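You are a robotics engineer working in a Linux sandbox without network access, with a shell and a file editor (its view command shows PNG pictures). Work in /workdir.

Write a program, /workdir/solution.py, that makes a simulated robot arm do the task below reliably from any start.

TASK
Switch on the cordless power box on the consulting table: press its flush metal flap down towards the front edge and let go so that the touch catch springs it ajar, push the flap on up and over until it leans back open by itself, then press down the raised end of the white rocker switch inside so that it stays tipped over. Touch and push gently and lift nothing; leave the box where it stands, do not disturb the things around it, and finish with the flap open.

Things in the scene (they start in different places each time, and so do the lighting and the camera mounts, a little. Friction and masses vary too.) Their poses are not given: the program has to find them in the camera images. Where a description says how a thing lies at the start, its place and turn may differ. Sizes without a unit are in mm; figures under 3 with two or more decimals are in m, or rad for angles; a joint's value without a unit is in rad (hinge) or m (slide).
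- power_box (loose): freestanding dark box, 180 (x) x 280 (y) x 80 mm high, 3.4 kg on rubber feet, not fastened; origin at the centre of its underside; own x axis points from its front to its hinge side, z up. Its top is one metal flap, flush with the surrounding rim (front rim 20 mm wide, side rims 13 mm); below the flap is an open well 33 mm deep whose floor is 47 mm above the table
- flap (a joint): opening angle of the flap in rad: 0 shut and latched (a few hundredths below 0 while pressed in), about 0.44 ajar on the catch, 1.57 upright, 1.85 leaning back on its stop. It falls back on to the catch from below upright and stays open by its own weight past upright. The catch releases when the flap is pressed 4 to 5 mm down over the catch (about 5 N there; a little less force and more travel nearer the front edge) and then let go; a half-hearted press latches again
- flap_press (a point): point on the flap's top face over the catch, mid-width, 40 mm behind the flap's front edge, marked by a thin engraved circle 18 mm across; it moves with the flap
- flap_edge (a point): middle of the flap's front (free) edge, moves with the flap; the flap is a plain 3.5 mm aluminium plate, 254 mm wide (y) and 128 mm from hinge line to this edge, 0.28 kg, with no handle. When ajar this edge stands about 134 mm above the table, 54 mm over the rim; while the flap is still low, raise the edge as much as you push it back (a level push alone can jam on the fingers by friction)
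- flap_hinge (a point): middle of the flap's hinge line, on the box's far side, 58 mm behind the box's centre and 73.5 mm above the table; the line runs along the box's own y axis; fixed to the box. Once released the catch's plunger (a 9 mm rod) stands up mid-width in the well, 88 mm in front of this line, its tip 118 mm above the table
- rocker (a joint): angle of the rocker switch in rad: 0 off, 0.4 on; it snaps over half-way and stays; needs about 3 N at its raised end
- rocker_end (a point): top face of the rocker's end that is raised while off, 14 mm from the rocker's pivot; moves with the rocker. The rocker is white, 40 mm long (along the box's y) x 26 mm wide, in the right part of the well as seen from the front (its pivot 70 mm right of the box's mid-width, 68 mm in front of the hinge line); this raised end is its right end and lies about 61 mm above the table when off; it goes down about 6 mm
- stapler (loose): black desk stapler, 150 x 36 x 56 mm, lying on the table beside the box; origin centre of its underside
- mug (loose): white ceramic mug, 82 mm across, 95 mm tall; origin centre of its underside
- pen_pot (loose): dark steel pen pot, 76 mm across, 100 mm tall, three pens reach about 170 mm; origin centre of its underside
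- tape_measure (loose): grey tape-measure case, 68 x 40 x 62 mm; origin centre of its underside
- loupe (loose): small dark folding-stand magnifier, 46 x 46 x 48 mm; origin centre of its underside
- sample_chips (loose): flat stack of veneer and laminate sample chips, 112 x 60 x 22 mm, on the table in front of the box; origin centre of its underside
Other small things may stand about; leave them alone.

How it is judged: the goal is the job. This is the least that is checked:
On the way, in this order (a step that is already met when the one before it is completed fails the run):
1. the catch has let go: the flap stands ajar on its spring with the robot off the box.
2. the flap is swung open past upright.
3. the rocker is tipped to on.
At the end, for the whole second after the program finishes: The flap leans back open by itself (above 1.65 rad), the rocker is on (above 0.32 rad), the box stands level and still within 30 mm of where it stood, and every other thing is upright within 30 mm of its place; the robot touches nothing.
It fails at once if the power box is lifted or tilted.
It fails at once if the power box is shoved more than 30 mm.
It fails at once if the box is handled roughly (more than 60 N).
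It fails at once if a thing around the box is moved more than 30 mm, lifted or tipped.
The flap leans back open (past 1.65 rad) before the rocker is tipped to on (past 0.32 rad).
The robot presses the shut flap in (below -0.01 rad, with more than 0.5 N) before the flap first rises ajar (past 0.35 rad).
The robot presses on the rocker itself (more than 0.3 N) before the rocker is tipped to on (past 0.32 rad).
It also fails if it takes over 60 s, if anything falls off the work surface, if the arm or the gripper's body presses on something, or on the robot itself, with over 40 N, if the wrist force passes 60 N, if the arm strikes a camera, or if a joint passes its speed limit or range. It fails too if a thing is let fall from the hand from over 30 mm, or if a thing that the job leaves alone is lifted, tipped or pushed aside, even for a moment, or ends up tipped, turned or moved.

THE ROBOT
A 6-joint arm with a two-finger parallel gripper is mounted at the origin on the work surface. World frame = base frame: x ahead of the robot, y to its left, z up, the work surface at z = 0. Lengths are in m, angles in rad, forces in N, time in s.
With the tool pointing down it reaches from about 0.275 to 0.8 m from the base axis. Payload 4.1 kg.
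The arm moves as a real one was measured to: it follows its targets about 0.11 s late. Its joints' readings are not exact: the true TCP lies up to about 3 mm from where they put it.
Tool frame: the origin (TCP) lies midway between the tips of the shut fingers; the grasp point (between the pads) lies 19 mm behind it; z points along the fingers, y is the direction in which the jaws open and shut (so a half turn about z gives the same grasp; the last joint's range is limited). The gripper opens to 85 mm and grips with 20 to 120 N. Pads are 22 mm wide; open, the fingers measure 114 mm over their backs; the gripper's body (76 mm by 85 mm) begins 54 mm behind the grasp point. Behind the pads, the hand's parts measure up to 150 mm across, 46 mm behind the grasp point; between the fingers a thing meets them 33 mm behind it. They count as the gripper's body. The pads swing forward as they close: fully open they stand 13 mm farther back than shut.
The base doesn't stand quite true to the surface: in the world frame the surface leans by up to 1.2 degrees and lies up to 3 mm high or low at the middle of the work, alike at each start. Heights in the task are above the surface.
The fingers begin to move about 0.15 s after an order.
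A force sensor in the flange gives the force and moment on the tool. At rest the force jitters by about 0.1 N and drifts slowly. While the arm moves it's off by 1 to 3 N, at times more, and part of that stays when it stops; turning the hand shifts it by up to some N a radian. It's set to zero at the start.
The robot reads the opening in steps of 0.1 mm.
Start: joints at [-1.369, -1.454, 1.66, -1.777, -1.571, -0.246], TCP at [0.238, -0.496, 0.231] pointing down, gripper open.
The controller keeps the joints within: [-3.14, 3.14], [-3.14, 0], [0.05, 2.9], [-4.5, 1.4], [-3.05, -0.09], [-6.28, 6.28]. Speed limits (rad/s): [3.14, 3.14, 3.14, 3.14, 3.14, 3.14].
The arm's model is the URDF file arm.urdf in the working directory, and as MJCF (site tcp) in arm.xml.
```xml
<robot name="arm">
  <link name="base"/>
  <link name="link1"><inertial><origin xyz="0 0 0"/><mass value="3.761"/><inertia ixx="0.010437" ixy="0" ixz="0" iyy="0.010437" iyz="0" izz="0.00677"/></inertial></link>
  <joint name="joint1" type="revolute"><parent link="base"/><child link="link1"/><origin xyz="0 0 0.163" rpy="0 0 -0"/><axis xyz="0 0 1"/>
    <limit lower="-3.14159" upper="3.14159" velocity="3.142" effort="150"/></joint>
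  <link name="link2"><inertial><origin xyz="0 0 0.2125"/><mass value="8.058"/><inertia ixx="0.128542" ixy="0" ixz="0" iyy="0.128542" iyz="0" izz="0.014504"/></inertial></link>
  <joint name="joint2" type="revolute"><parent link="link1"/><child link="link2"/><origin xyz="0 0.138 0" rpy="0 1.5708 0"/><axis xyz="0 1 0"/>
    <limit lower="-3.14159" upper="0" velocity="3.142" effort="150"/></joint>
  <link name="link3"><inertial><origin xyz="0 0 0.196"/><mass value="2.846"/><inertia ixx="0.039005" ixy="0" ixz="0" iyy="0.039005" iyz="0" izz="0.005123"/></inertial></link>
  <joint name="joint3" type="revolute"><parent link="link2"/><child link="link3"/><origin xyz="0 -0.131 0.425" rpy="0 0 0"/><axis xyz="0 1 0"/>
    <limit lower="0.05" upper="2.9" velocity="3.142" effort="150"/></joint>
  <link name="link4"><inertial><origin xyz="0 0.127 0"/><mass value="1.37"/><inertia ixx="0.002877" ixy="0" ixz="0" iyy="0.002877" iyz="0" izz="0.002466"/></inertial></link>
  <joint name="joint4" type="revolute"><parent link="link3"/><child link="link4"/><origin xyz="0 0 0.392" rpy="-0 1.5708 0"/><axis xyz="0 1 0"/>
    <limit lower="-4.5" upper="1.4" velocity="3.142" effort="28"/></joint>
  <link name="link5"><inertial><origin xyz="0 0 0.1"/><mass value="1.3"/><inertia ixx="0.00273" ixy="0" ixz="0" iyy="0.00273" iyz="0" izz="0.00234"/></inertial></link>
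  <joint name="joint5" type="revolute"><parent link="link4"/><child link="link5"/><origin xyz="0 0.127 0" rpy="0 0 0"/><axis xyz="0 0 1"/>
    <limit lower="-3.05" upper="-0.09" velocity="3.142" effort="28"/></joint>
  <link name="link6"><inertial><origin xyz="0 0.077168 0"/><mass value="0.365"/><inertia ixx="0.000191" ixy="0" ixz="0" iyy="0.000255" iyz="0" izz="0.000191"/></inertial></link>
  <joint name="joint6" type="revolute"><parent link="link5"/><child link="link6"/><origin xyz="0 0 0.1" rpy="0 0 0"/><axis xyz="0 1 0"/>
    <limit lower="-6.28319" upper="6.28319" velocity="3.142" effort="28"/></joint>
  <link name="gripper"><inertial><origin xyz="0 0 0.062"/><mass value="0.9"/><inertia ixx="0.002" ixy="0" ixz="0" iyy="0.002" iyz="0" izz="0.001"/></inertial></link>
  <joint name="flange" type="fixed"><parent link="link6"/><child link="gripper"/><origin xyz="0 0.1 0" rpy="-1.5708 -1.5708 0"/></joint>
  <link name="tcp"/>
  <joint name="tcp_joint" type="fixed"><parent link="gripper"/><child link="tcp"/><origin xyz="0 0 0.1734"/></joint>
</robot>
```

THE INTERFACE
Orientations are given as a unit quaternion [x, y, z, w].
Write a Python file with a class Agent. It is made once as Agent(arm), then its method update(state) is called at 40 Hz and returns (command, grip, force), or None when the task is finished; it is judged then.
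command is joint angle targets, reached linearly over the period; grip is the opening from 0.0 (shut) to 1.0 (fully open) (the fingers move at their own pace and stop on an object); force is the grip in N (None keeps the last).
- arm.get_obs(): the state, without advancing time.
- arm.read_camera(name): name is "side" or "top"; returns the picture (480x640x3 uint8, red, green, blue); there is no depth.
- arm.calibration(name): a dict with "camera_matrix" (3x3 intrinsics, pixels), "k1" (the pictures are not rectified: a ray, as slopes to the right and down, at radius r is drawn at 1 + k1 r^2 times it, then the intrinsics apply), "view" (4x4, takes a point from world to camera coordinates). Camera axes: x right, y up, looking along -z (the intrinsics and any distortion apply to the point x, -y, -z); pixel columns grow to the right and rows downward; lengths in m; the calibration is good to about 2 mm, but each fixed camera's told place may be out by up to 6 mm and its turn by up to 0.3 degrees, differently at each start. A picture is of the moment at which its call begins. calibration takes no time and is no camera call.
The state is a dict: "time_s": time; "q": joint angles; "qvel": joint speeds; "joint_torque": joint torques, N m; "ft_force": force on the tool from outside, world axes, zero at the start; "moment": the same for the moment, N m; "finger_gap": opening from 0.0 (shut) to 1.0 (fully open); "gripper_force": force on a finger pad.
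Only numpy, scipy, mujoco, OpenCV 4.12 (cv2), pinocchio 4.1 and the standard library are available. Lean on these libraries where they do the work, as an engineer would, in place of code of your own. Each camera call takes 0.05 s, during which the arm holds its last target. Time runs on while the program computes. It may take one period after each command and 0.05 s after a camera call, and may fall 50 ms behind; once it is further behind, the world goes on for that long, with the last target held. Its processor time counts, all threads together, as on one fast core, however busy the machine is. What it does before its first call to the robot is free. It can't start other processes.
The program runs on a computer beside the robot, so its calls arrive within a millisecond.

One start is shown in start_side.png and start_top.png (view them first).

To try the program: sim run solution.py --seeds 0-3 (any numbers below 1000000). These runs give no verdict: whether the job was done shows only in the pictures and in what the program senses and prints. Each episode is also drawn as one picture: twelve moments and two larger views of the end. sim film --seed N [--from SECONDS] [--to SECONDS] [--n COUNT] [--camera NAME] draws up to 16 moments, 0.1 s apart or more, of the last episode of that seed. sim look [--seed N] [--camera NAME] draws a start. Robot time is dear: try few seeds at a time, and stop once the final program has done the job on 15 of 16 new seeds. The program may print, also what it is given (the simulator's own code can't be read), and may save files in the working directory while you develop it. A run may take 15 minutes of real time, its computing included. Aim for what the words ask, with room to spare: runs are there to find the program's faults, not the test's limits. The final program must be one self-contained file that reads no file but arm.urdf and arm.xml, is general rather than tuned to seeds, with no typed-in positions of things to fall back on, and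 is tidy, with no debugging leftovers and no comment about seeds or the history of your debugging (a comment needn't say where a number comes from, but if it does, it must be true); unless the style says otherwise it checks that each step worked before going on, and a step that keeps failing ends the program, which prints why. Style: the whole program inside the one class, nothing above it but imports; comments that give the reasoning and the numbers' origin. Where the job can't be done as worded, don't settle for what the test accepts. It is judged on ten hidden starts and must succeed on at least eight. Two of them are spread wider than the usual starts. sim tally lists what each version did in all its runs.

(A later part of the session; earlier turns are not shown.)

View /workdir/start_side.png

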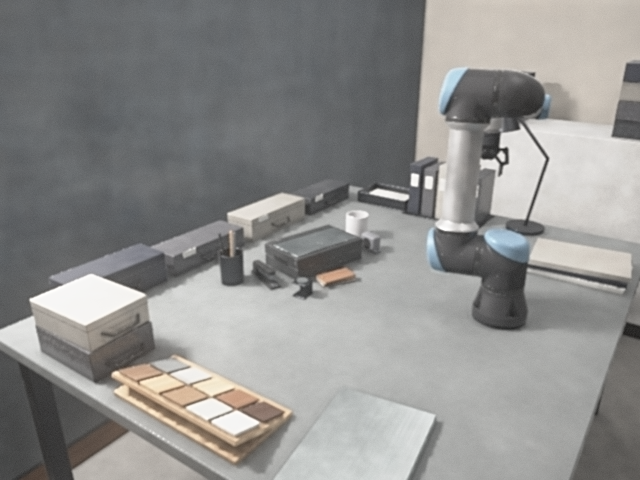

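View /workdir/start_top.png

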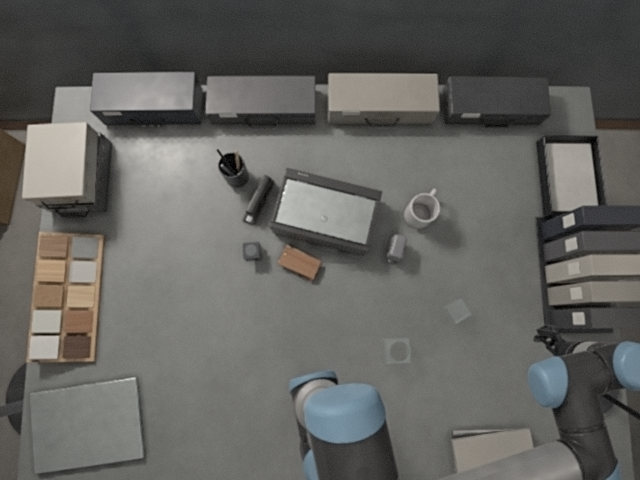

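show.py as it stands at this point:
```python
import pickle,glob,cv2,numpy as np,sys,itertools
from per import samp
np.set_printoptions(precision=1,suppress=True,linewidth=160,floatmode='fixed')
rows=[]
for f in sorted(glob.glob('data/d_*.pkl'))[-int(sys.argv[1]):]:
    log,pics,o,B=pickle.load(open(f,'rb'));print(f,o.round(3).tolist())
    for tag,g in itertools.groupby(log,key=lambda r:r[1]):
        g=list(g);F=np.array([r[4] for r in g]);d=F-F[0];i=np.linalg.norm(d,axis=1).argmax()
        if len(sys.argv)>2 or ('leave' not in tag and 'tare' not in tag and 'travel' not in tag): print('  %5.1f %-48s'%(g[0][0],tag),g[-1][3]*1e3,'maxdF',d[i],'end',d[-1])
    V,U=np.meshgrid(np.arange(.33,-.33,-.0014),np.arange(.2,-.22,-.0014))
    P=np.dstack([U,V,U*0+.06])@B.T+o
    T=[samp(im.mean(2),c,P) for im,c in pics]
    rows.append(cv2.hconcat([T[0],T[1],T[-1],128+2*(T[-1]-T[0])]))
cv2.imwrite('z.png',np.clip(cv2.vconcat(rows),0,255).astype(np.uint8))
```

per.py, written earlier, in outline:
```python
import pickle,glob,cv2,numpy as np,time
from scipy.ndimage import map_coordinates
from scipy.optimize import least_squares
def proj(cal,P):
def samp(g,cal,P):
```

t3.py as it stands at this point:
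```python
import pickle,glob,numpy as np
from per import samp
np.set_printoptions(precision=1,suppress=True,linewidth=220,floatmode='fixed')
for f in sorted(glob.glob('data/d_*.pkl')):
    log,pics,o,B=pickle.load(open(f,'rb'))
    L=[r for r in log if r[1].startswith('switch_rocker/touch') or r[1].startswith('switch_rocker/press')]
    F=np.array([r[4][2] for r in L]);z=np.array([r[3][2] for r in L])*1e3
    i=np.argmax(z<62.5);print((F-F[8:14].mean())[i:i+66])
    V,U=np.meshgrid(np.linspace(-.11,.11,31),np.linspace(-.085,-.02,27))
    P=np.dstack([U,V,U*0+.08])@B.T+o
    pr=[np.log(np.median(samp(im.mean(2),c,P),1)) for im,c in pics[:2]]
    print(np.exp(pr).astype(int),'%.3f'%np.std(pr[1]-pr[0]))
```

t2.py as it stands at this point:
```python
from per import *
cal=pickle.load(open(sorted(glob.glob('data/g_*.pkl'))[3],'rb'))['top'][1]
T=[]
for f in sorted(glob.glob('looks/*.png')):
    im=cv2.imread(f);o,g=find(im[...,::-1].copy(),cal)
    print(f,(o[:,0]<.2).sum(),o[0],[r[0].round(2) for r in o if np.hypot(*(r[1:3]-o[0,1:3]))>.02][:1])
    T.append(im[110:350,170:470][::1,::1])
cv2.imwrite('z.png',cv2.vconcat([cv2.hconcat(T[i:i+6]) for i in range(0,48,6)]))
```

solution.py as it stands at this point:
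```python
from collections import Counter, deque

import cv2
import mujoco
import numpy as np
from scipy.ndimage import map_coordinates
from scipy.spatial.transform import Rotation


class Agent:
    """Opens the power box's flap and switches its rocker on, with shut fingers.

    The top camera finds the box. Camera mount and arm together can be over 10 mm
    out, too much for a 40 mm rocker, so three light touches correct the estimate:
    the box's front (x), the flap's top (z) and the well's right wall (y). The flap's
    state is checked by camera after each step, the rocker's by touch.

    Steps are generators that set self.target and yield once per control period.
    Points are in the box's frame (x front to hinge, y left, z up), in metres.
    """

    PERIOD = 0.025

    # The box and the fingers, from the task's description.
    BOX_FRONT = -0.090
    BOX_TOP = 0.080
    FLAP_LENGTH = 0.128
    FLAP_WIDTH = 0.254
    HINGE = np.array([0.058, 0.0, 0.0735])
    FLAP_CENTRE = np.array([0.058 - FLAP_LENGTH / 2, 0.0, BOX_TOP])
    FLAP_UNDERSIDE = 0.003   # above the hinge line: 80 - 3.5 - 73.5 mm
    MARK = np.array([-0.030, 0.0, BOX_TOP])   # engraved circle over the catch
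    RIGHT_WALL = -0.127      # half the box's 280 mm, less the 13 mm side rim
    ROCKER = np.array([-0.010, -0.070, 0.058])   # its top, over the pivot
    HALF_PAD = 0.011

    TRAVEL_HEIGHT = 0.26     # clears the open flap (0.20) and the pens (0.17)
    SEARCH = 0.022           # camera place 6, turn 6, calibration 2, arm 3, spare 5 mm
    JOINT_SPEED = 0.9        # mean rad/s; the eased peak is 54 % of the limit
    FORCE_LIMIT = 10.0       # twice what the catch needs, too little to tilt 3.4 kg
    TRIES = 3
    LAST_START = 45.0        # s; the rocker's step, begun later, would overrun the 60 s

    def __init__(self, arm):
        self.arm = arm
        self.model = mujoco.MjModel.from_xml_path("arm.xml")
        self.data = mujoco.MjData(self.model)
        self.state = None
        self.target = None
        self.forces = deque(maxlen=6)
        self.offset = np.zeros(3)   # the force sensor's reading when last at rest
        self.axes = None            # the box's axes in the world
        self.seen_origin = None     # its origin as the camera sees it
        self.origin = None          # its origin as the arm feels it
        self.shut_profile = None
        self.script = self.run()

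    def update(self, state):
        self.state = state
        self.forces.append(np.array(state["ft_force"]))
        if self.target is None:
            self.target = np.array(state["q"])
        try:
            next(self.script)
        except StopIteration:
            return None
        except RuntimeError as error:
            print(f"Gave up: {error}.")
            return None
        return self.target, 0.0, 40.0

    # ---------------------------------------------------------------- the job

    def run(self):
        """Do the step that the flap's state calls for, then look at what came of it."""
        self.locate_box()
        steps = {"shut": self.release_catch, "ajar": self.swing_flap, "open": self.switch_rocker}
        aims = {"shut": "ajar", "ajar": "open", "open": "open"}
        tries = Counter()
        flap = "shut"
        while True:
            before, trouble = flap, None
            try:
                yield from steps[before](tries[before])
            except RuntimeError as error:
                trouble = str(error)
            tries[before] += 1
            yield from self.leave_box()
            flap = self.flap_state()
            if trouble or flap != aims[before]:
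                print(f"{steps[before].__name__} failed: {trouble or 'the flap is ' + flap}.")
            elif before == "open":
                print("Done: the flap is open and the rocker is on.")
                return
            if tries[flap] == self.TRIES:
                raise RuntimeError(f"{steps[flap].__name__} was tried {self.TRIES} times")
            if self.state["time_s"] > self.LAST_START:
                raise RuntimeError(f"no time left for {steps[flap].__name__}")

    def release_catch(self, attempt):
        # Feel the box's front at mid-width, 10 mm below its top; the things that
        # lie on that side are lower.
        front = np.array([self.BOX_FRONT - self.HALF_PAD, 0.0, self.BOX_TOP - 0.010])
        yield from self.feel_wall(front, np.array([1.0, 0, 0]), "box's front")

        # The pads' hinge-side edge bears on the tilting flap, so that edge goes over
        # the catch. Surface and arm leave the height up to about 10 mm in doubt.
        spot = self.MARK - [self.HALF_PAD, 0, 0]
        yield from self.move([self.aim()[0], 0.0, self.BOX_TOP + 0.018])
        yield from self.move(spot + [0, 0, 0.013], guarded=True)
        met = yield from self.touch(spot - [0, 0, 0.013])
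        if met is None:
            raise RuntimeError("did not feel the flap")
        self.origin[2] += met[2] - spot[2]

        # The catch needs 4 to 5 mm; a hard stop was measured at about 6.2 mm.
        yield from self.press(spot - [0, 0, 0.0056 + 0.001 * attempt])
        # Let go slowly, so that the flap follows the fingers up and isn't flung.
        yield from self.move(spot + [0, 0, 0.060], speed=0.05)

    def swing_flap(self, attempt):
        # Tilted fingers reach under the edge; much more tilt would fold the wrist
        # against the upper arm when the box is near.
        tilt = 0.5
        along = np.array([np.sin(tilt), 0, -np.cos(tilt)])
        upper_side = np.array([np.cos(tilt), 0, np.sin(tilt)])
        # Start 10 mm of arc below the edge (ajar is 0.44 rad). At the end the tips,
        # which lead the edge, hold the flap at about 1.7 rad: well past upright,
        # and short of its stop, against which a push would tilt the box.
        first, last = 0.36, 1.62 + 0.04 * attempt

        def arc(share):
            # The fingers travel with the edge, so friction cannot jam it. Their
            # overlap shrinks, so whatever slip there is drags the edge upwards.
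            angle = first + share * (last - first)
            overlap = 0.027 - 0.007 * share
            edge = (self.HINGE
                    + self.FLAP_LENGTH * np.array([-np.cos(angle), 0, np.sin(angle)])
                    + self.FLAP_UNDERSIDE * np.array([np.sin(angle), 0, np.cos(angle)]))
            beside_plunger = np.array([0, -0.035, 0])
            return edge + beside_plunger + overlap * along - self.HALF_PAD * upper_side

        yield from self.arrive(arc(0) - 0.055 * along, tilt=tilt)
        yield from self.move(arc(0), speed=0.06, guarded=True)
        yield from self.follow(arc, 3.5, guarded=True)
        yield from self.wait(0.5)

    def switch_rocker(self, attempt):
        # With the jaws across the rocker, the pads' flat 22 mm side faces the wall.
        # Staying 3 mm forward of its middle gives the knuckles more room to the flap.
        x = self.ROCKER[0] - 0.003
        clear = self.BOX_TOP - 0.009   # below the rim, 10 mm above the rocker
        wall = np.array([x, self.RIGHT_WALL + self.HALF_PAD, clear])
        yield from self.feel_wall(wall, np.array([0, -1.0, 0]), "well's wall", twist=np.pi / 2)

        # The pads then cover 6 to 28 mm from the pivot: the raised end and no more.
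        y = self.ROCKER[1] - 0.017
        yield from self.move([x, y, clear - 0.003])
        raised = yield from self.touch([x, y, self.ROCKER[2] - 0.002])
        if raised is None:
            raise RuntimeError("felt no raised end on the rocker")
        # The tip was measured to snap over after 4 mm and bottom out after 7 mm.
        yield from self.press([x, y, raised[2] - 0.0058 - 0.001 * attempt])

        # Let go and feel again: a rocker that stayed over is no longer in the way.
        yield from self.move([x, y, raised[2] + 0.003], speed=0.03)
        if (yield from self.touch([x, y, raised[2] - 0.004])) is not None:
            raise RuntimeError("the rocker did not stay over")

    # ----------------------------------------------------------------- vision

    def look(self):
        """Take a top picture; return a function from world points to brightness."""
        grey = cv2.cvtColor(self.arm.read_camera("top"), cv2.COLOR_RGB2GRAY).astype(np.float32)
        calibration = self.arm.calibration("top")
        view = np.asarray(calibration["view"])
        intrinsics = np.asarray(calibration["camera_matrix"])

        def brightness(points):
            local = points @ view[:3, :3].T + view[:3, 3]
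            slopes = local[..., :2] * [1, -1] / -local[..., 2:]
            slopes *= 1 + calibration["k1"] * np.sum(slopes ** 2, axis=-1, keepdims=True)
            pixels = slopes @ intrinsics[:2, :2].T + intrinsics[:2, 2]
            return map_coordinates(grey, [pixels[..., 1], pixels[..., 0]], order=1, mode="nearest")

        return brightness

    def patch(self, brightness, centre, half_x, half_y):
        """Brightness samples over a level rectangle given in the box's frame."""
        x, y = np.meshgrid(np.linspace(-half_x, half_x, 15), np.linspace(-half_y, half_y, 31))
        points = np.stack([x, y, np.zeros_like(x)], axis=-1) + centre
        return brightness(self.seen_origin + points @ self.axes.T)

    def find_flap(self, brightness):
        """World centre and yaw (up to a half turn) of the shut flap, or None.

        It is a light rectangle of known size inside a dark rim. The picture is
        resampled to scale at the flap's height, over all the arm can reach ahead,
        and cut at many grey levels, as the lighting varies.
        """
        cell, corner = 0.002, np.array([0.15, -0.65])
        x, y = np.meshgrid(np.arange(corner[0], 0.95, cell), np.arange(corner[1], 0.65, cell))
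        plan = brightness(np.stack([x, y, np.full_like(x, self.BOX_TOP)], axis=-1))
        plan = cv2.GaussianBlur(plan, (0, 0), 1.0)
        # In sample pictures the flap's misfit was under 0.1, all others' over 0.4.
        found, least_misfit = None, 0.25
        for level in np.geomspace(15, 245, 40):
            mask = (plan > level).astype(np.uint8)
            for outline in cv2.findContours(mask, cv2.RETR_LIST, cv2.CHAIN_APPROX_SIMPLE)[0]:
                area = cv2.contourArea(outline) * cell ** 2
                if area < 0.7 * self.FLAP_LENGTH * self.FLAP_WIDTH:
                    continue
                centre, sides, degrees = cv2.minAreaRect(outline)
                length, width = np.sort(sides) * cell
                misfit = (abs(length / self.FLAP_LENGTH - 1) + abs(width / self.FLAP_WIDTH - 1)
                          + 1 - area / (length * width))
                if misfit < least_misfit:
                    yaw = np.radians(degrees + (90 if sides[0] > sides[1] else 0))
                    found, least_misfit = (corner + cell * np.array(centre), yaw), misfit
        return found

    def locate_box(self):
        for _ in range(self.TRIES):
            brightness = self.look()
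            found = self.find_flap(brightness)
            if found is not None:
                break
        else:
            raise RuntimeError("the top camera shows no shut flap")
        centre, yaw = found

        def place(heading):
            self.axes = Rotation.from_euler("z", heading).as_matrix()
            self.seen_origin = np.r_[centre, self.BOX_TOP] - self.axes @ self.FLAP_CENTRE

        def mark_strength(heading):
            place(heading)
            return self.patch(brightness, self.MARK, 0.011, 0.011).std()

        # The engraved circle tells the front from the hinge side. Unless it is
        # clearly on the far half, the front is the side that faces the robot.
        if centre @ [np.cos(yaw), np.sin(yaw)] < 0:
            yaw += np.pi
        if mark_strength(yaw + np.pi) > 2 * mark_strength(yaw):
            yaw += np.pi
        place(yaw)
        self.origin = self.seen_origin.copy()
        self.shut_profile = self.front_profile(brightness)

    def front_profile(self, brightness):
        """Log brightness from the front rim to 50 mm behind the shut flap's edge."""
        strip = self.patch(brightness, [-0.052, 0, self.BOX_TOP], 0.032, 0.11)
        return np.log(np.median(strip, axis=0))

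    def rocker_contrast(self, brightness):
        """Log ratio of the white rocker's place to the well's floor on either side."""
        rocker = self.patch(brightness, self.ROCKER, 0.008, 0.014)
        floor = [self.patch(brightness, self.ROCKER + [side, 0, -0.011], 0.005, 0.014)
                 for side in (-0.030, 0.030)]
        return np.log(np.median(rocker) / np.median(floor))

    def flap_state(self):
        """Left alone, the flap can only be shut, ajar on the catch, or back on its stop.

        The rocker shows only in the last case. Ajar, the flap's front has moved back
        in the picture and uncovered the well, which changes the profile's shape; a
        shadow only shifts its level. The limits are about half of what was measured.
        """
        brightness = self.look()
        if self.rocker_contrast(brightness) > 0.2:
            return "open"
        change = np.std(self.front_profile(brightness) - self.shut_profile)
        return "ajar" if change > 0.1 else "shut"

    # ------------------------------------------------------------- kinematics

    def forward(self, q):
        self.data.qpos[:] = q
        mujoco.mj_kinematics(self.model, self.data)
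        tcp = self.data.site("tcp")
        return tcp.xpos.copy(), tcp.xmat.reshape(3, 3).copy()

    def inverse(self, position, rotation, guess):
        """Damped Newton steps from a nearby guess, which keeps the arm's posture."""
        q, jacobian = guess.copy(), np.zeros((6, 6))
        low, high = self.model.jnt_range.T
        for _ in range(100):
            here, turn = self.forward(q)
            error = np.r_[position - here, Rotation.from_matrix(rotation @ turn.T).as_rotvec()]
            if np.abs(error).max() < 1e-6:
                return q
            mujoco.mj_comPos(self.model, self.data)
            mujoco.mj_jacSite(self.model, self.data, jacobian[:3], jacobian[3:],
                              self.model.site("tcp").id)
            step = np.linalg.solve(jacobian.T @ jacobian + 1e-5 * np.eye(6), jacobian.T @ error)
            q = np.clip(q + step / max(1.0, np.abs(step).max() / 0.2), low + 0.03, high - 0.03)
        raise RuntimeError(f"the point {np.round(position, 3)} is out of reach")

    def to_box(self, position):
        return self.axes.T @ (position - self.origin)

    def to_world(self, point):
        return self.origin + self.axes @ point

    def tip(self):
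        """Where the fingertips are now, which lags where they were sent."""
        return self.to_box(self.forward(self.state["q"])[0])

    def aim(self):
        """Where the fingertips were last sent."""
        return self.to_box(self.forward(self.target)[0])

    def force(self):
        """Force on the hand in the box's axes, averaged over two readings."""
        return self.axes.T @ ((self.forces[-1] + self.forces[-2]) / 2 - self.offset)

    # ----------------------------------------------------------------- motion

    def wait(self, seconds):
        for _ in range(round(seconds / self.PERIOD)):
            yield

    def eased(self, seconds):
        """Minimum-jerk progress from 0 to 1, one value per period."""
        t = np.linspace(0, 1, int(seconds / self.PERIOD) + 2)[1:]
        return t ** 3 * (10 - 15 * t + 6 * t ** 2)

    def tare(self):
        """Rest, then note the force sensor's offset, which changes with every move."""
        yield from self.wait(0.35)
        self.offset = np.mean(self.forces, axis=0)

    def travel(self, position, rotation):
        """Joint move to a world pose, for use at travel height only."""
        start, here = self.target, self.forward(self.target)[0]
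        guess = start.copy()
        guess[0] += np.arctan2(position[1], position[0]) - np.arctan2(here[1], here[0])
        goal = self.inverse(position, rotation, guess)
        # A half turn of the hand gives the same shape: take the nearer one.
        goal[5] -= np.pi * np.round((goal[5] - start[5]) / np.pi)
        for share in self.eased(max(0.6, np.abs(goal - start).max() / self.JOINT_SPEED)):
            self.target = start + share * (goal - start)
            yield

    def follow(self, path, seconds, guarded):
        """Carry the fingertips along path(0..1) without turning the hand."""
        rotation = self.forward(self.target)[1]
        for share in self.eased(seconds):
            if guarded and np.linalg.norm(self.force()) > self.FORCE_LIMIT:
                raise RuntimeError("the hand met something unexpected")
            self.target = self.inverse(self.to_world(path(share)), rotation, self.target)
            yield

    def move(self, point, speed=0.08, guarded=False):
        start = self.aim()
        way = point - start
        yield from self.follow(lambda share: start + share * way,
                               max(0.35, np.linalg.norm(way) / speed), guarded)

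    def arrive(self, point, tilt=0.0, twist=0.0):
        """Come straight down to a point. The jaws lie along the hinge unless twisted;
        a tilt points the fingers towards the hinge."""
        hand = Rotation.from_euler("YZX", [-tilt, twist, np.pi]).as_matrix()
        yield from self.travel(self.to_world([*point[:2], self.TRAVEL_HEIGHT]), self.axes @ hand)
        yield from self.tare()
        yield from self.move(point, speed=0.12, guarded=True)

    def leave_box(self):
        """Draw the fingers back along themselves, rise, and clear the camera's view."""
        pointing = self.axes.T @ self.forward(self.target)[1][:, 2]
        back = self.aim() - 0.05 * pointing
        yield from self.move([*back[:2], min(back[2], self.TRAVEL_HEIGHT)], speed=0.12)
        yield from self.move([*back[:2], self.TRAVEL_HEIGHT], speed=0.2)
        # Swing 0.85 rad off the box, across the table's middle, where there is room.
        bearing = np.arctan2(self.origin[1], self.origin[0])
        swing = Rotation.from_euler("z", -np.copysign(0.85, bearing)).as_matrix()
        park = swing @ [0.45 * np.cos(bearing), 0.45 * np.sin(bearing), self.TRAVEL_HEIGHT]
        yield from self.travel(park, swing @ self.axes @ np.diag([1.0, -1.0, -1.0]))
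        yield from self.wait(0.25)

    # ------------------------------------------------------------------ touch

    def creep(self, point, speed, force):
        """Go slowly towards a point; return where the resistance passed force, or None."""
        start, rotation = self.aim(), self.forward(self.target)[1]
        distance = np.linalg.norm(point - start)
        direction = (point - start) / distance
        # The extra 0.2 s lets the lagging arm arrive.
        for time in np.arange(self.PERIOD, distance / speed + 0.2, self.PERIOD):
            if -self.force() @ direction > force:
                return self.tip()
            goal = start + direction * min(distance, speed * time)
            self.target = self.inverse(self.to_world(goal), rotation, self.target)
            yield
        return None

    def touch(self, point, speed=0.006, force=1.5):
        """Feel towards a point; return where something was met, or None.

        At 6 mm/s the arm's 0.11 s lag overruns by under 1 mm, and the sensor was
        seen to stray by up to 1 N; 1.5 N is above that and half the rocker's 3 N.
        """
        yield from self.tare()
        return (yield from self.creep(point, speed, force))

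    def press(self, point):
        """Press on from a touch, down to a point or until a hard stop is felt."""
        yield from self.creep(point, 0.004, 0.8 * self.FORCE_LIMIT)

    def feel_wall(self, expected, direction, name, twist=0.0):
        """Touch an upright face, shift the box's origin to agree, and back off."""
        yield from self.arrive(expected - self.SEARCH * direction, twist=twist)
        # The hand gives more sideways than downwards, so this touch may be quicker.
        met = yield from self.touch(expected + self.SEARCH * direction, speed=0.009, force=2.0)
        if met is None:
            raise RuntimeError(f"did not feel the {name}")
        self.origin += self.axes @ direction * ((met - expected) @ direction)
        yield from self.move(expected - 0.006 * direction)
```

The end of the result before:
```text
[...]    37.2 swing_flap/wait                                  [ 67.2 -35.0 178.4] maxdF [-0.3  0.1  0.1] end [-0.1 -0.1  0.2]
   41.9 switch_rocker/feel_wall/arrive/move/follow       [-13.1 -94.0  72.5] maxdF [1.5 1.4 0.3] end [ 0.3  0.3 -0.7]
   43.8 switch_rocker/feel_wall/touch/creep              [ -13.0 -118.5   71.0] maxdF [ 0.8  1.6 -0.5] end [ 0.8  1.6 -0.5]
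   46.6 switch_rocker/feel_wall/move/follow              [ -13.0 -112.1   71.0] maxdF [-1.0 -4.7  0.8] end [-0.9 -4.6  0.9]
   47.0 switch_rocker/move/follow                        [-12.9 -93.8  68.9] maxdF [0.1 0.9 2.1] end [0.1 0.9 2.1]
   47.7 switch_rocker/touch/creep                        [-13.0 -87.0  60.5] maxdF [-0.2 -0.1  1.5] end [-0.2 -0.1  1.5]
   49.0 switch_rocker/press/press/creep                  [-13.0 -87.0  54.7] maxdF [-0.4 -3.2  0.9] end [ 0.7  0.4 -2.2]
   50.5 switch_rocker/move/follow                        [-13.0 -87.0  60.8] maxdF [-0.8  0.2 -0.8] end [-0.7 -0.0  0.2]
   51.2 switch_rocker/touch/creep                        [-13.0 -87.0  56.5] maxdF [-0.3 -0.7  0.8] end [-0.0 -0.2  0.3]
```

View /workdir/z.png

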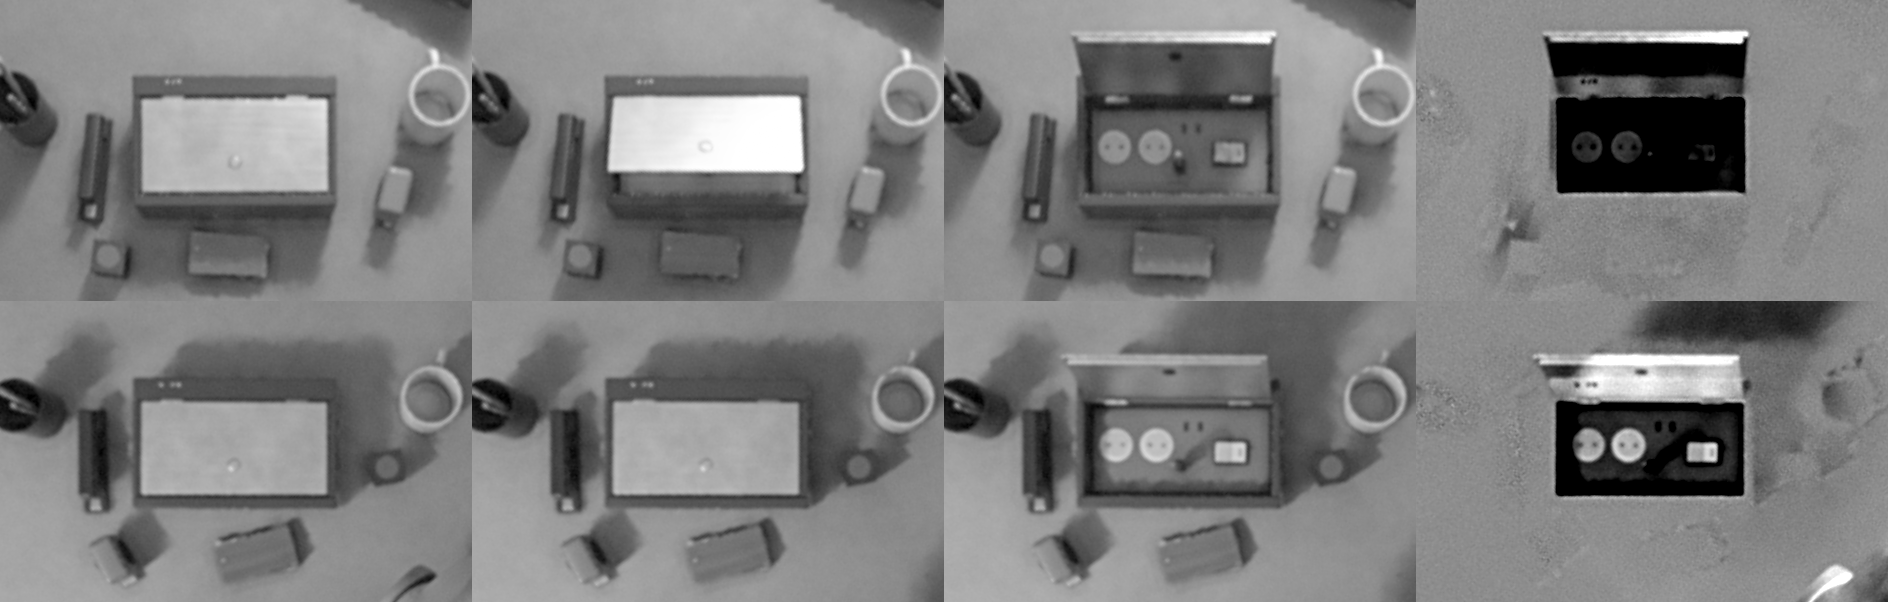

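```bash
cd /workdir; python3 - <<'E'
s=open('solution.py').read()
def rep(a,b):
    global s
    assert s.count(a)==1,a
    s=s.replace(a,b)
rep("    RIGHT_WALL = -0.127      # half the box's 280 mm, less the 13 mm side rim\n","")
rep("    HALF_PAD = 0.011\n","    HALF_PAD = 0.011\n    # The pads meet the well's two side walls 236 mm apart, measured by touch.\n    AT_RIGHT_WALL = -0.118\n")
rep("self.RIGHT_WALL + self.HALF_PAD","self.AT_RIGHT_WALL")
rep('''                return self.tip()
''','''                # The target is ahead of the arm; call it back before the force builds.
                met = self.tip()
                self.target = self.inverse(self.to_world(met), rotation, self.target)
                return met
''')
rep("        y = self.ROCKER[1] - 0.017\n","        y = self.ROCKER[1] - 0.018\n")
rep("cover 6 to 28 mm from the pivot: the raised end and no more.","cover 7 to 29 mm from the pivot, so they bear on the raised half only.")
rep("    LAST_START = 45.0 ","    LAST_START = 44.0 ")
open('solution.py','w').write(s)
E
cat > faultB.py <<'E'

class Agent(Agent):
    n=0
    def press(s,p):
        s.n+=1
        yield from super().press(np.array(p)+[0,0,.0043*(s.n==2)])
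E
cat solution.py devtail.py faultB.py > dev.py; sim run dev.py --seeds 10;cat solution.py devtail.py > dev.py; sim run dev.py --seeds 133,120; python3 show.py 3
```

View /workdir/z.png

```text
seed 10: ran (56.43 s)
  peaks (forces smoothed over 0.04 s; joint_speed as a share of its limit): {'wrist_N': 9.32, 'joint_speed': 0.52}
  printed:
    t=15.2 ajar rocker -0.03 change 0.231 corr [ 1.   0.  -1.5] [ 0.498 -0.193  0.   ]
    t=24.8 open rocker 0.60 change 0.219 corr [ 1.   0.  -1.5] [ 0.498 -0.193  0.   ]
    t=38.9 open rocker 0.60 change 0.220 corr [ 1.  -1.9 -1.5] [ 0.498 -0.193  0.   ]
    switch_rocker failed: the rocker did not stay over.
    t=54.9 open rocker 0.49 change 0.213 corr [ 1.  -1.9 -1.5] [ 0.498 -0.193  0.   ]
    Done: the flap is open and the rocker is on.
seed 10 drawn, picture: /workdir/pics/film_19_10.png
1 run
seed 133: ran (41.82 s, 0.17 s of it while the program computed)
  peaks (forces smoothed over 0.04 s; joint_speed as a share of its limit): {'wrist_N': 8.77, 'joint_speed': 0.52}
  printed:
    t=14.3 ajar rocker -0.01 change 0.137 corr [-6.8 -0.   1.2] [ 0.567 -0.046  0.   ]
    t=24.1 open rocker 0.53 change 0.156 corr [-6.8 -0.   1.2] [ 0.567 -0.046  0.   ]
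    t=40.3 open rocker 0.41 change 0.156 corr [-6.8 -3.3  1.2] [ 0.567 -0.046  0.   ]
    Done: the flap is open and the rocker is on.
seed 120: ran (41.63 s, 0.23 s of it while the program computed)
  peaks (forces smoothed over 0.04 s; joint_speed as a share of its limit): {'wrist_N': 9.67, 'joint_speed': 0.53}
  printed:
    t=15.1 ajar rocker -0.01 change 0.194 corr [-2.7 -0.  -1.6] [ 0.609 -0.228  0.   ]
    t=24.6 open rocker 0.34 change 0.187 corr [-2.7 -0.  -1.6] [ 0.609 -0.228  0.   ]
    t=40.1 open rocker 0.26 change 0.183 corr [-2.7  3.2 -1.6] [ 0.609 -0.228  0.   ]
    Done: the flap is open and the rocker is on.
seed 120 drawn, picture: /workdir/pics/film_21_120.png
seed 133 drawn, picture: /workdir/pics/film_21_133.png
2 run
data/d_1799220036069425134.pkl [0.498, -0.193, 0.0]
    1.3 release_catch/feel_wall/arrive/move/follow       [-123.1   -0.0   71.4] maxdF [-1.5  0.4  0.7] end [-0.3 -0.2  0.1]
    3.2 release_catch/feel_wall/touch/creep              [-100.1    0.0   70.0] maxdF [-1.8  0.3 -0.1] end [-1.8  0.3 -0.1]
    5.9 release_catch/feel_wall/move/follow              [-105.2    0.0   70.0] maxdF [ 5.8 -0.3 -3.2] end [ 5.2  0.3 -3.3]
    6.3 release_catch/move/follow                        [-43.8  -0.0  93.2] maxdF [-0.0 -0.4 -1.3] end [ 0.1  0.2 -0.0]
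    7.8 release_catch/touch/creep                        [-41.0   0.0  78.7] maxdF [-0.3  0.3  1.3] end [-0.3  0.3  1.3]
   10.4 release_catch/press/press/creep                  [-41.1   0.1  74.5] maxdF [-3.3 -0.0  3.4] end [-3.3  0.2  3.3]
   12.0 release_catch/move/follow                        [-40.9   0.0 139.2] maxdF [ 6.5  0.2 -4.5] end [ 4.3 -0.1 -4.9]
   16.8 swing_flap/arrive/move/follow                    [-83.9 -35.0 143.7] maxdF [-0.8 -0.6  2.1] end [ 0.2 -0.5 -0.1]
   17.8 swing_flap/move/follow                           [-58.4 -35.0  93.9] maxdF [-0.1  0.1  1.5] end [ 0.1 -0.2  0.6]
   18.7 swing_flap/follow                                [ 67.1 -35.0 178.4] maxdF [-0.8 -0.0 -1.7] end [-0.2 -0.3  0.3]
   22.2 swing_flap/wait                                  [ 67.2 -35.0 178.4] maxdF [-0.3 -0.2  0.3] end [ 0.0 -0.2 -0.1]
   26.9 switch_rocker/feel_wall/arrive/move/follow       [-13.1 -96.0  72.5] maxdF [ 0.4 -0.0  1.7] end [-0.2  0.1 -0.2]
   28.8 switch_rocker/feel_wall/touch/creep              [ -13.0 -119.8   71.0] maxdF [-0.0  1.6 -0.3] end [-0.0  1.6 -0.3]
   31.6 switch_rocker/feel_wall/move/follow              [ -13.0 -113.8   71.0] maxdF [ 0.7 -4.2 -0.6] end [ 0.3 -3.6 -0.3]
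   31.9 switch_rocker/move/follow                        [-13.0 -95.1  68.9] maxdF [-0.1 -1.9  0.6] end [-0.2 -0.2 -0.4]
   32.6 switch_rocker/touch/creep                        [-13.0 -88.0  60.7] maxdF [0.6 0.6 1.0] end [0.6 0.6 1.0]
   34.0 switch_rocker/press/press/creep                  [-12.9 -88.2  59.2] maxdF [-1.1 -1.3  2.4] end [ 0.4 -1.5 -0.6]
   34.5 switch_rocker/move/follow                        [-13.0 -88.0  62.2] maxdF [ 0.3  2.7 -0.1] end [-0.3  1.3 -1.5]
   35.2 switch_rocker/touch/creep                        [-13.0 -88.0  60.6] maxdF [-0.1  0.0  1.6] end [-0.1  0.0  1.6]
   41.0 switch_rocker/feel_wall/arrive/move/follow       [-13.1 -96.0  72.5] maxdF [ 0.9 -1.5 -0.1] end [ 0.5 -0.2  0.4]
   42.9 switch_rocker/feel_wall/touch/creep              [ -13.0 -117.9   71.0] maxdF [0.3 3.2 0.2] end [0.3 3.2 0.2]
   45.5 switch_rocker/feel_wall/move/follow              [ -13.0 -113.8   71.0] maxdF [-0.5 -5.4 -1.2] end [-0.3 -4.2 -0.8]
   45.9 switch_rocker/move/follow                        [-13.0 -95.1  68.9] maxdF [-0.2 -1.6  0.3] end [ 0.6  0.5 -0.2]
   46.5 switch_rocker/touch/creep                        [-13.0 -88.0  60.7] maxdF [-0.4 -0.3  1.4] end [-0.4 -0.3  1.4]
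   47.9 switch_rocker/press/press/creep                  [-13.0 -88.0  53.8] maxdF [ 0.4  0.0 -2.9] end [ 0.7  0.0 -2.3]
   49.8 switch_rocker/move/follow                        [-13.0 -88.0  60.7] maxdF [-0.2 -0.0 -0.9] end [-0.2 -0.3 -0.6]
   50.5 switch_rocker/touch/creep                        [-13.0 -88.0  56.6] maxdF [ 0.3 -0.0  0.8] end [-0.2 -0.0  0.4]
data/d_1799220079097846513.pkl [0.567, -0.046, 0.0]
    1.6 release_catch/feel_wall/arrive/move/follow       [-123.1    0.0   71.4] maxdF [1.5 0.1 1.4] end [ 0.1 -0.8  0.1]
    3.6 release_catch/feel_wall/touch/creep              [-108.0    0.0   70.0] maxdF [ 0.1  0.8 -0.2] end [ 0.0  0.6 -0.1]
    5.4 release_catch/feel_wall/move/follow              [-105.2    0.0   70.0] maxdF [ 5.1 -0.3 -3.2] end [ 4.9 -0.4 -3.4]
    5.7 release_catch/move/follow                        [-43.8  -0.0  93.2] maxdF [0.4 0.2 2.0] end [ 0.7 -0.5 -0.2]
    7.3 release_catch/touch/creep                        [-41.0  -0.0  81.3] maxdF [-0.1 -0.1  1.5] end [-0.1 -0.1  1.5]
    9.4 release_catch/press/creep                        [-41.1   0.0  74.6] maxdF [-2.5  1.2  3.7] end [-2.1  0.8  3.7]
   11.0 release_catch/move/follow                        [-40.9  -0.0 139.2] maxdF [ 6.5 -1.3 -3.6] end [ 3.6 -1.0 -5.1]
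   16.1 swing_flap/arrive/move/follow                    [-83.9 -34.9 143.7] maxdF [-1.6 -0.5  0.9] end [-0.2  0.6 -0.4]
   17.1 swing_flap/move/follow                           [-58.4 -34.9  93.9] maxdF [-0.8  0.7  0.3] end [ 0.0 -0.3  0.2]
   18.0 swing_flap/follow                                [ 67.1 -35.0 178.4] maxdF [-1.9  0.1 -0.8] end [-0.5  0.5  0.1]
   21.5 swing_flap/wait                                  [ 67.2 -35.0 178.4] maxdF [ 0.0 -0.3  0.1] end [-0.1 -0.0  0.2]
   26.3 switch_rocker/feel_wall/arrive/move/follow       [-13.1 -96.0  72.4] maxdF [0.6 0.5 1.4] end [ 0.1 -0.3  0.3]
   28.2 switch_rocker/feel_wall/touch/creep              [ -13.0 -121.2   71.0] maxdF [-0.4  0.9 -0.6] end [-0.3  0.6 -0.4]
   31.1 switch_rocker/feel_wall/move/follow              [ -13.0 -113.8   71.0] maxdF [ 0.6 -4.4 -1.5] end [ 0.6 -4.4 -1.5]
   31.5 switch_rocker/move/follow                        [-13.0 -95.0  68.8] maxdF [-0.3  1.3  0.1] end [-0.3  1.3  0.1]
   32.2 switch_rocker/touch/creep                        [-13.0 -88.0  60.9] maxdF [-0.2  0.8  1.6] end [-0.2  0.8  1.6]
   33.5 switch_rocker/press/creep                        [-13.0 -88.0  55.0] maxdF [ 0.7 -0.2 -2.5] end [ 0.9 -0.4 -2.1]
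   35.1 switch_rocker/move/follow                        [-13.0 -88.0  61.2] maxdF [-0.4 -0.6 -0.4] end [-0.1  0.3 -0.0]
   35.8 switch_rocker/touch/creep                        [-13.0 -88.0  56.8] maxdF [-0.2 -0.0  1.1] end [-0.2 -0.1  0.8]
data/d_1799220081019269344.pkl [0.609, -0.228, 0.0]
    1.5 release_catch/feel_wall/arrive/move/follow       [-123.1    0.0   71.4] maxdF [-0.9  1.4 -0.6] end [-0.5 -0.3 -0.2]
    3.5 release_catch/feel_wall/touch/creep              [-103.7    0.0   70.0] maxdF [-3.0  0.1  1.1] end [-3.0  0.1  1.1]
    5.8 release_catch/feel_wall/move/follow              [-105.2    0.0   70.0] maxdF [ 6.2  0.3 -4.9] end [ 6.6 -0.1 -3.6]
    6.1 release_catch/move/follow                        [-43.8  -0.0  93.2] maxdF [-0.7  0.5 -1.8] end [ 0.1 -0.2  0.2]
    7.7 release_catch/touch/creep                        [-41.0  -0.0  78.6] maxdF [-1.3  0.3  1.6] end [-1.0  0.3  1.2]
   10.2 release_catch/press/creep                        [-41.1   0.0  74.7] maxdF [-2.9  0.3  3.2] end [-3.0  0.8  2.7]
   11.8 release_catch/move/follow                        [-40.9  -0.0 139.2] maxdF [ 6.9 -1.6 -4.1] end [ 4.0 -0.2 -5.3]
   16.6 swing_flap/arrive/move/follow                    [-83.9 -35.0 143.7] maxdF [-0.9 -1.8 -1.0] end [ 0.3 -0.5 -0.7]
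   17.6 swing_flap/move/follow                           [-58.4 -35.0  93.9] maxdF [-1.0 -0.4 -0.5] end [ 0.1  0.4 -0.1]
   18.6 swing_flap/follow                                [ 67.1 -35.0 178.4] maxdF [-0.5 -1.0 -1.7] end [-0.5 -0.7  0.5]
   22.1 swing_flap/wait                                  [ 67.2 -35.0 178.4] maxdF [-0.3  0.2 -0.2] end [-0.1  0.0  0.1]
   26.8 switch_rocker/feel_wall/arrive/move/follow       [-13.1 -96.0  72.4] maxdF [-0.5 -1.3  1.1] end [ 0.0 -0.1  0.2]
   28.7 switch_rocker/feel_wall/touch/creep              [ -13.0 -114.7   71.0] maxdF [-0.2  2.8  0.4] end [-0.2  2.8  0.4]
   30.9 switch_rocker/feel_wall/move/follow              [ -13.0 -113.8   71.0] maxdF [-0.0 -5.0 -0.8] end [ 0.1 -4.2 -0.8]
   31.3 switch_rocker/move/follow                        [-13.0 -95.1  68.9] maxdF [-0.0 -1.9  0.8] end [ 0.3 -0.5 -0.5]
   32.0 switch_rocker/touch/creep                        [-13.0 -88.0  61.0] maxdF [0.1 0.2 1.1] end [0.1 0.2 1.1]
   33.3 switch_rocker/press/creep                        [-13.0 -88.0  55.1] maxdF [-1.4 -0.9  2.6] end [ 0.1 -0.0 -2.9]
   34.9 switch_rocker/move/follow                        [-13.0 -88.0  61.3] maxdF [0.3 0.1 0.5] end [-0.0  0.2  0.5]
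   35.6 switch_rocker/touch/creep                        [-13.0 -88.0  56.9] maxdF [ 0.5 -0.7  0.4] end [ 0.2 -0.3  0.3]
```

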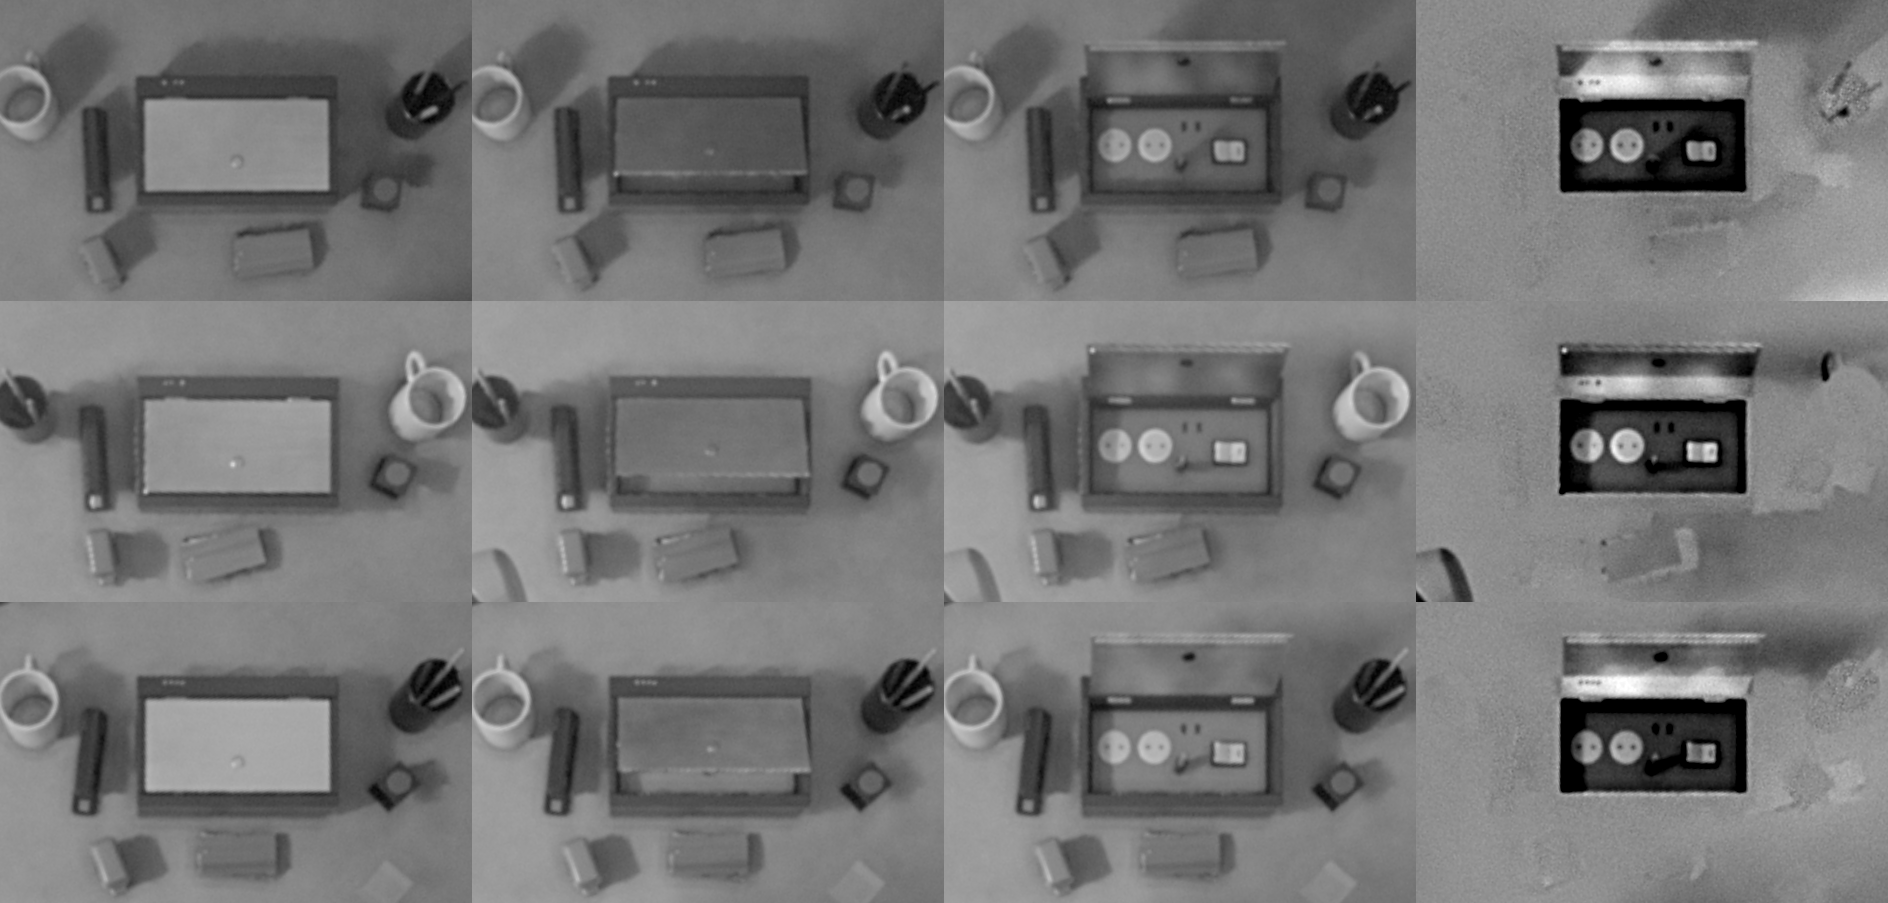

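```bash
cd /workdir; cat > t4.py <<'E'
import pickle,glob,numpy as np
from per import samp
from solution import Agent
np.set_printoptions(precision=2,suppress=True,linewidth=220,floatmode='fixed')
a=Agent(None)
for f in sorted(glob.glob('data/d_*.pkl')):
    log,pics,a.seen_origin,a.axes=pickle.load(open(f,'rb'))
    bs=[(lambda P,g=im.mean(2),c=c:samp(g,c,P)) for im,c in pics]
    sp=[np.diff(np.log(np.percentile(a.patch(b,a.ROCKER+[.008,0,0],.012,.027),[10,90])))[0] for b in bs]
    print(np.array(sp),np.array([np.std(a.front_profile(b)-a.front_profile(bs[0])) for b in bs]))
# shut flaps, mark and spread over the start pictures
import cv2
cal=pickle.load(open(sorted(glob.glob('data/g_*.pkl'))[3],'rb'))['top'][1]
class Arm:
    def read_camera(s,n): return s.im
    def calibration(s,n): return cal
a.arm=Arm();R=[]
for f in sorted(glob.glob('looks/*.png')):
    a.arm.im=cv2.imread(f)[...,::-1].copy();a.locate_box();b=a.look()
    R.append((np.degrees(np.arctan2(a.axes[1,0],a.axes[0,0])),a.patch(b,a.MARK,.011,.011).std()/a.patch(b,a.MARK+[.048,0,0],.011,.011).std(),np.diff(np.log(np.percentile(a.patch(b,a.ROCKER+[.008,0,0],.012,.027),[10,90])))[0]))
print(np.min(R,0),np.max(R,0))
E
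python3 t4.py
```

```text
[0.03 0.07 0.79 0.69 0.69] [0.00 0.24 0.18 0.18 0.18]
[0.04 0.04 0.81 0.76 0.75] [0.00 0.22 0.17 0.17 0.17]
[0.03 0.00 0.62 0.59 0.60] [0.00 0.36 0.29 0.29 0.29]
[0.06 0.07 0.07 1.05 0.93 0.92] [0.00 0.01 0.48 0.40 0.40 0.41]
[0.04 0.05 0.88 0.88 0.86 0.86] [0.00 0.23 0.22 0.22 0.21 0.21]
[0.03 0.03 0.77 0.71 0.71] [0.00 0.14 0.16 0.16 0.16]
[0.01 0.04 0.72 0.63 0.63] [0.00 0.20 0.19 0.19 0.20]
[-35.75   3.67   0.01] [38.33 12.52  0.09]
```

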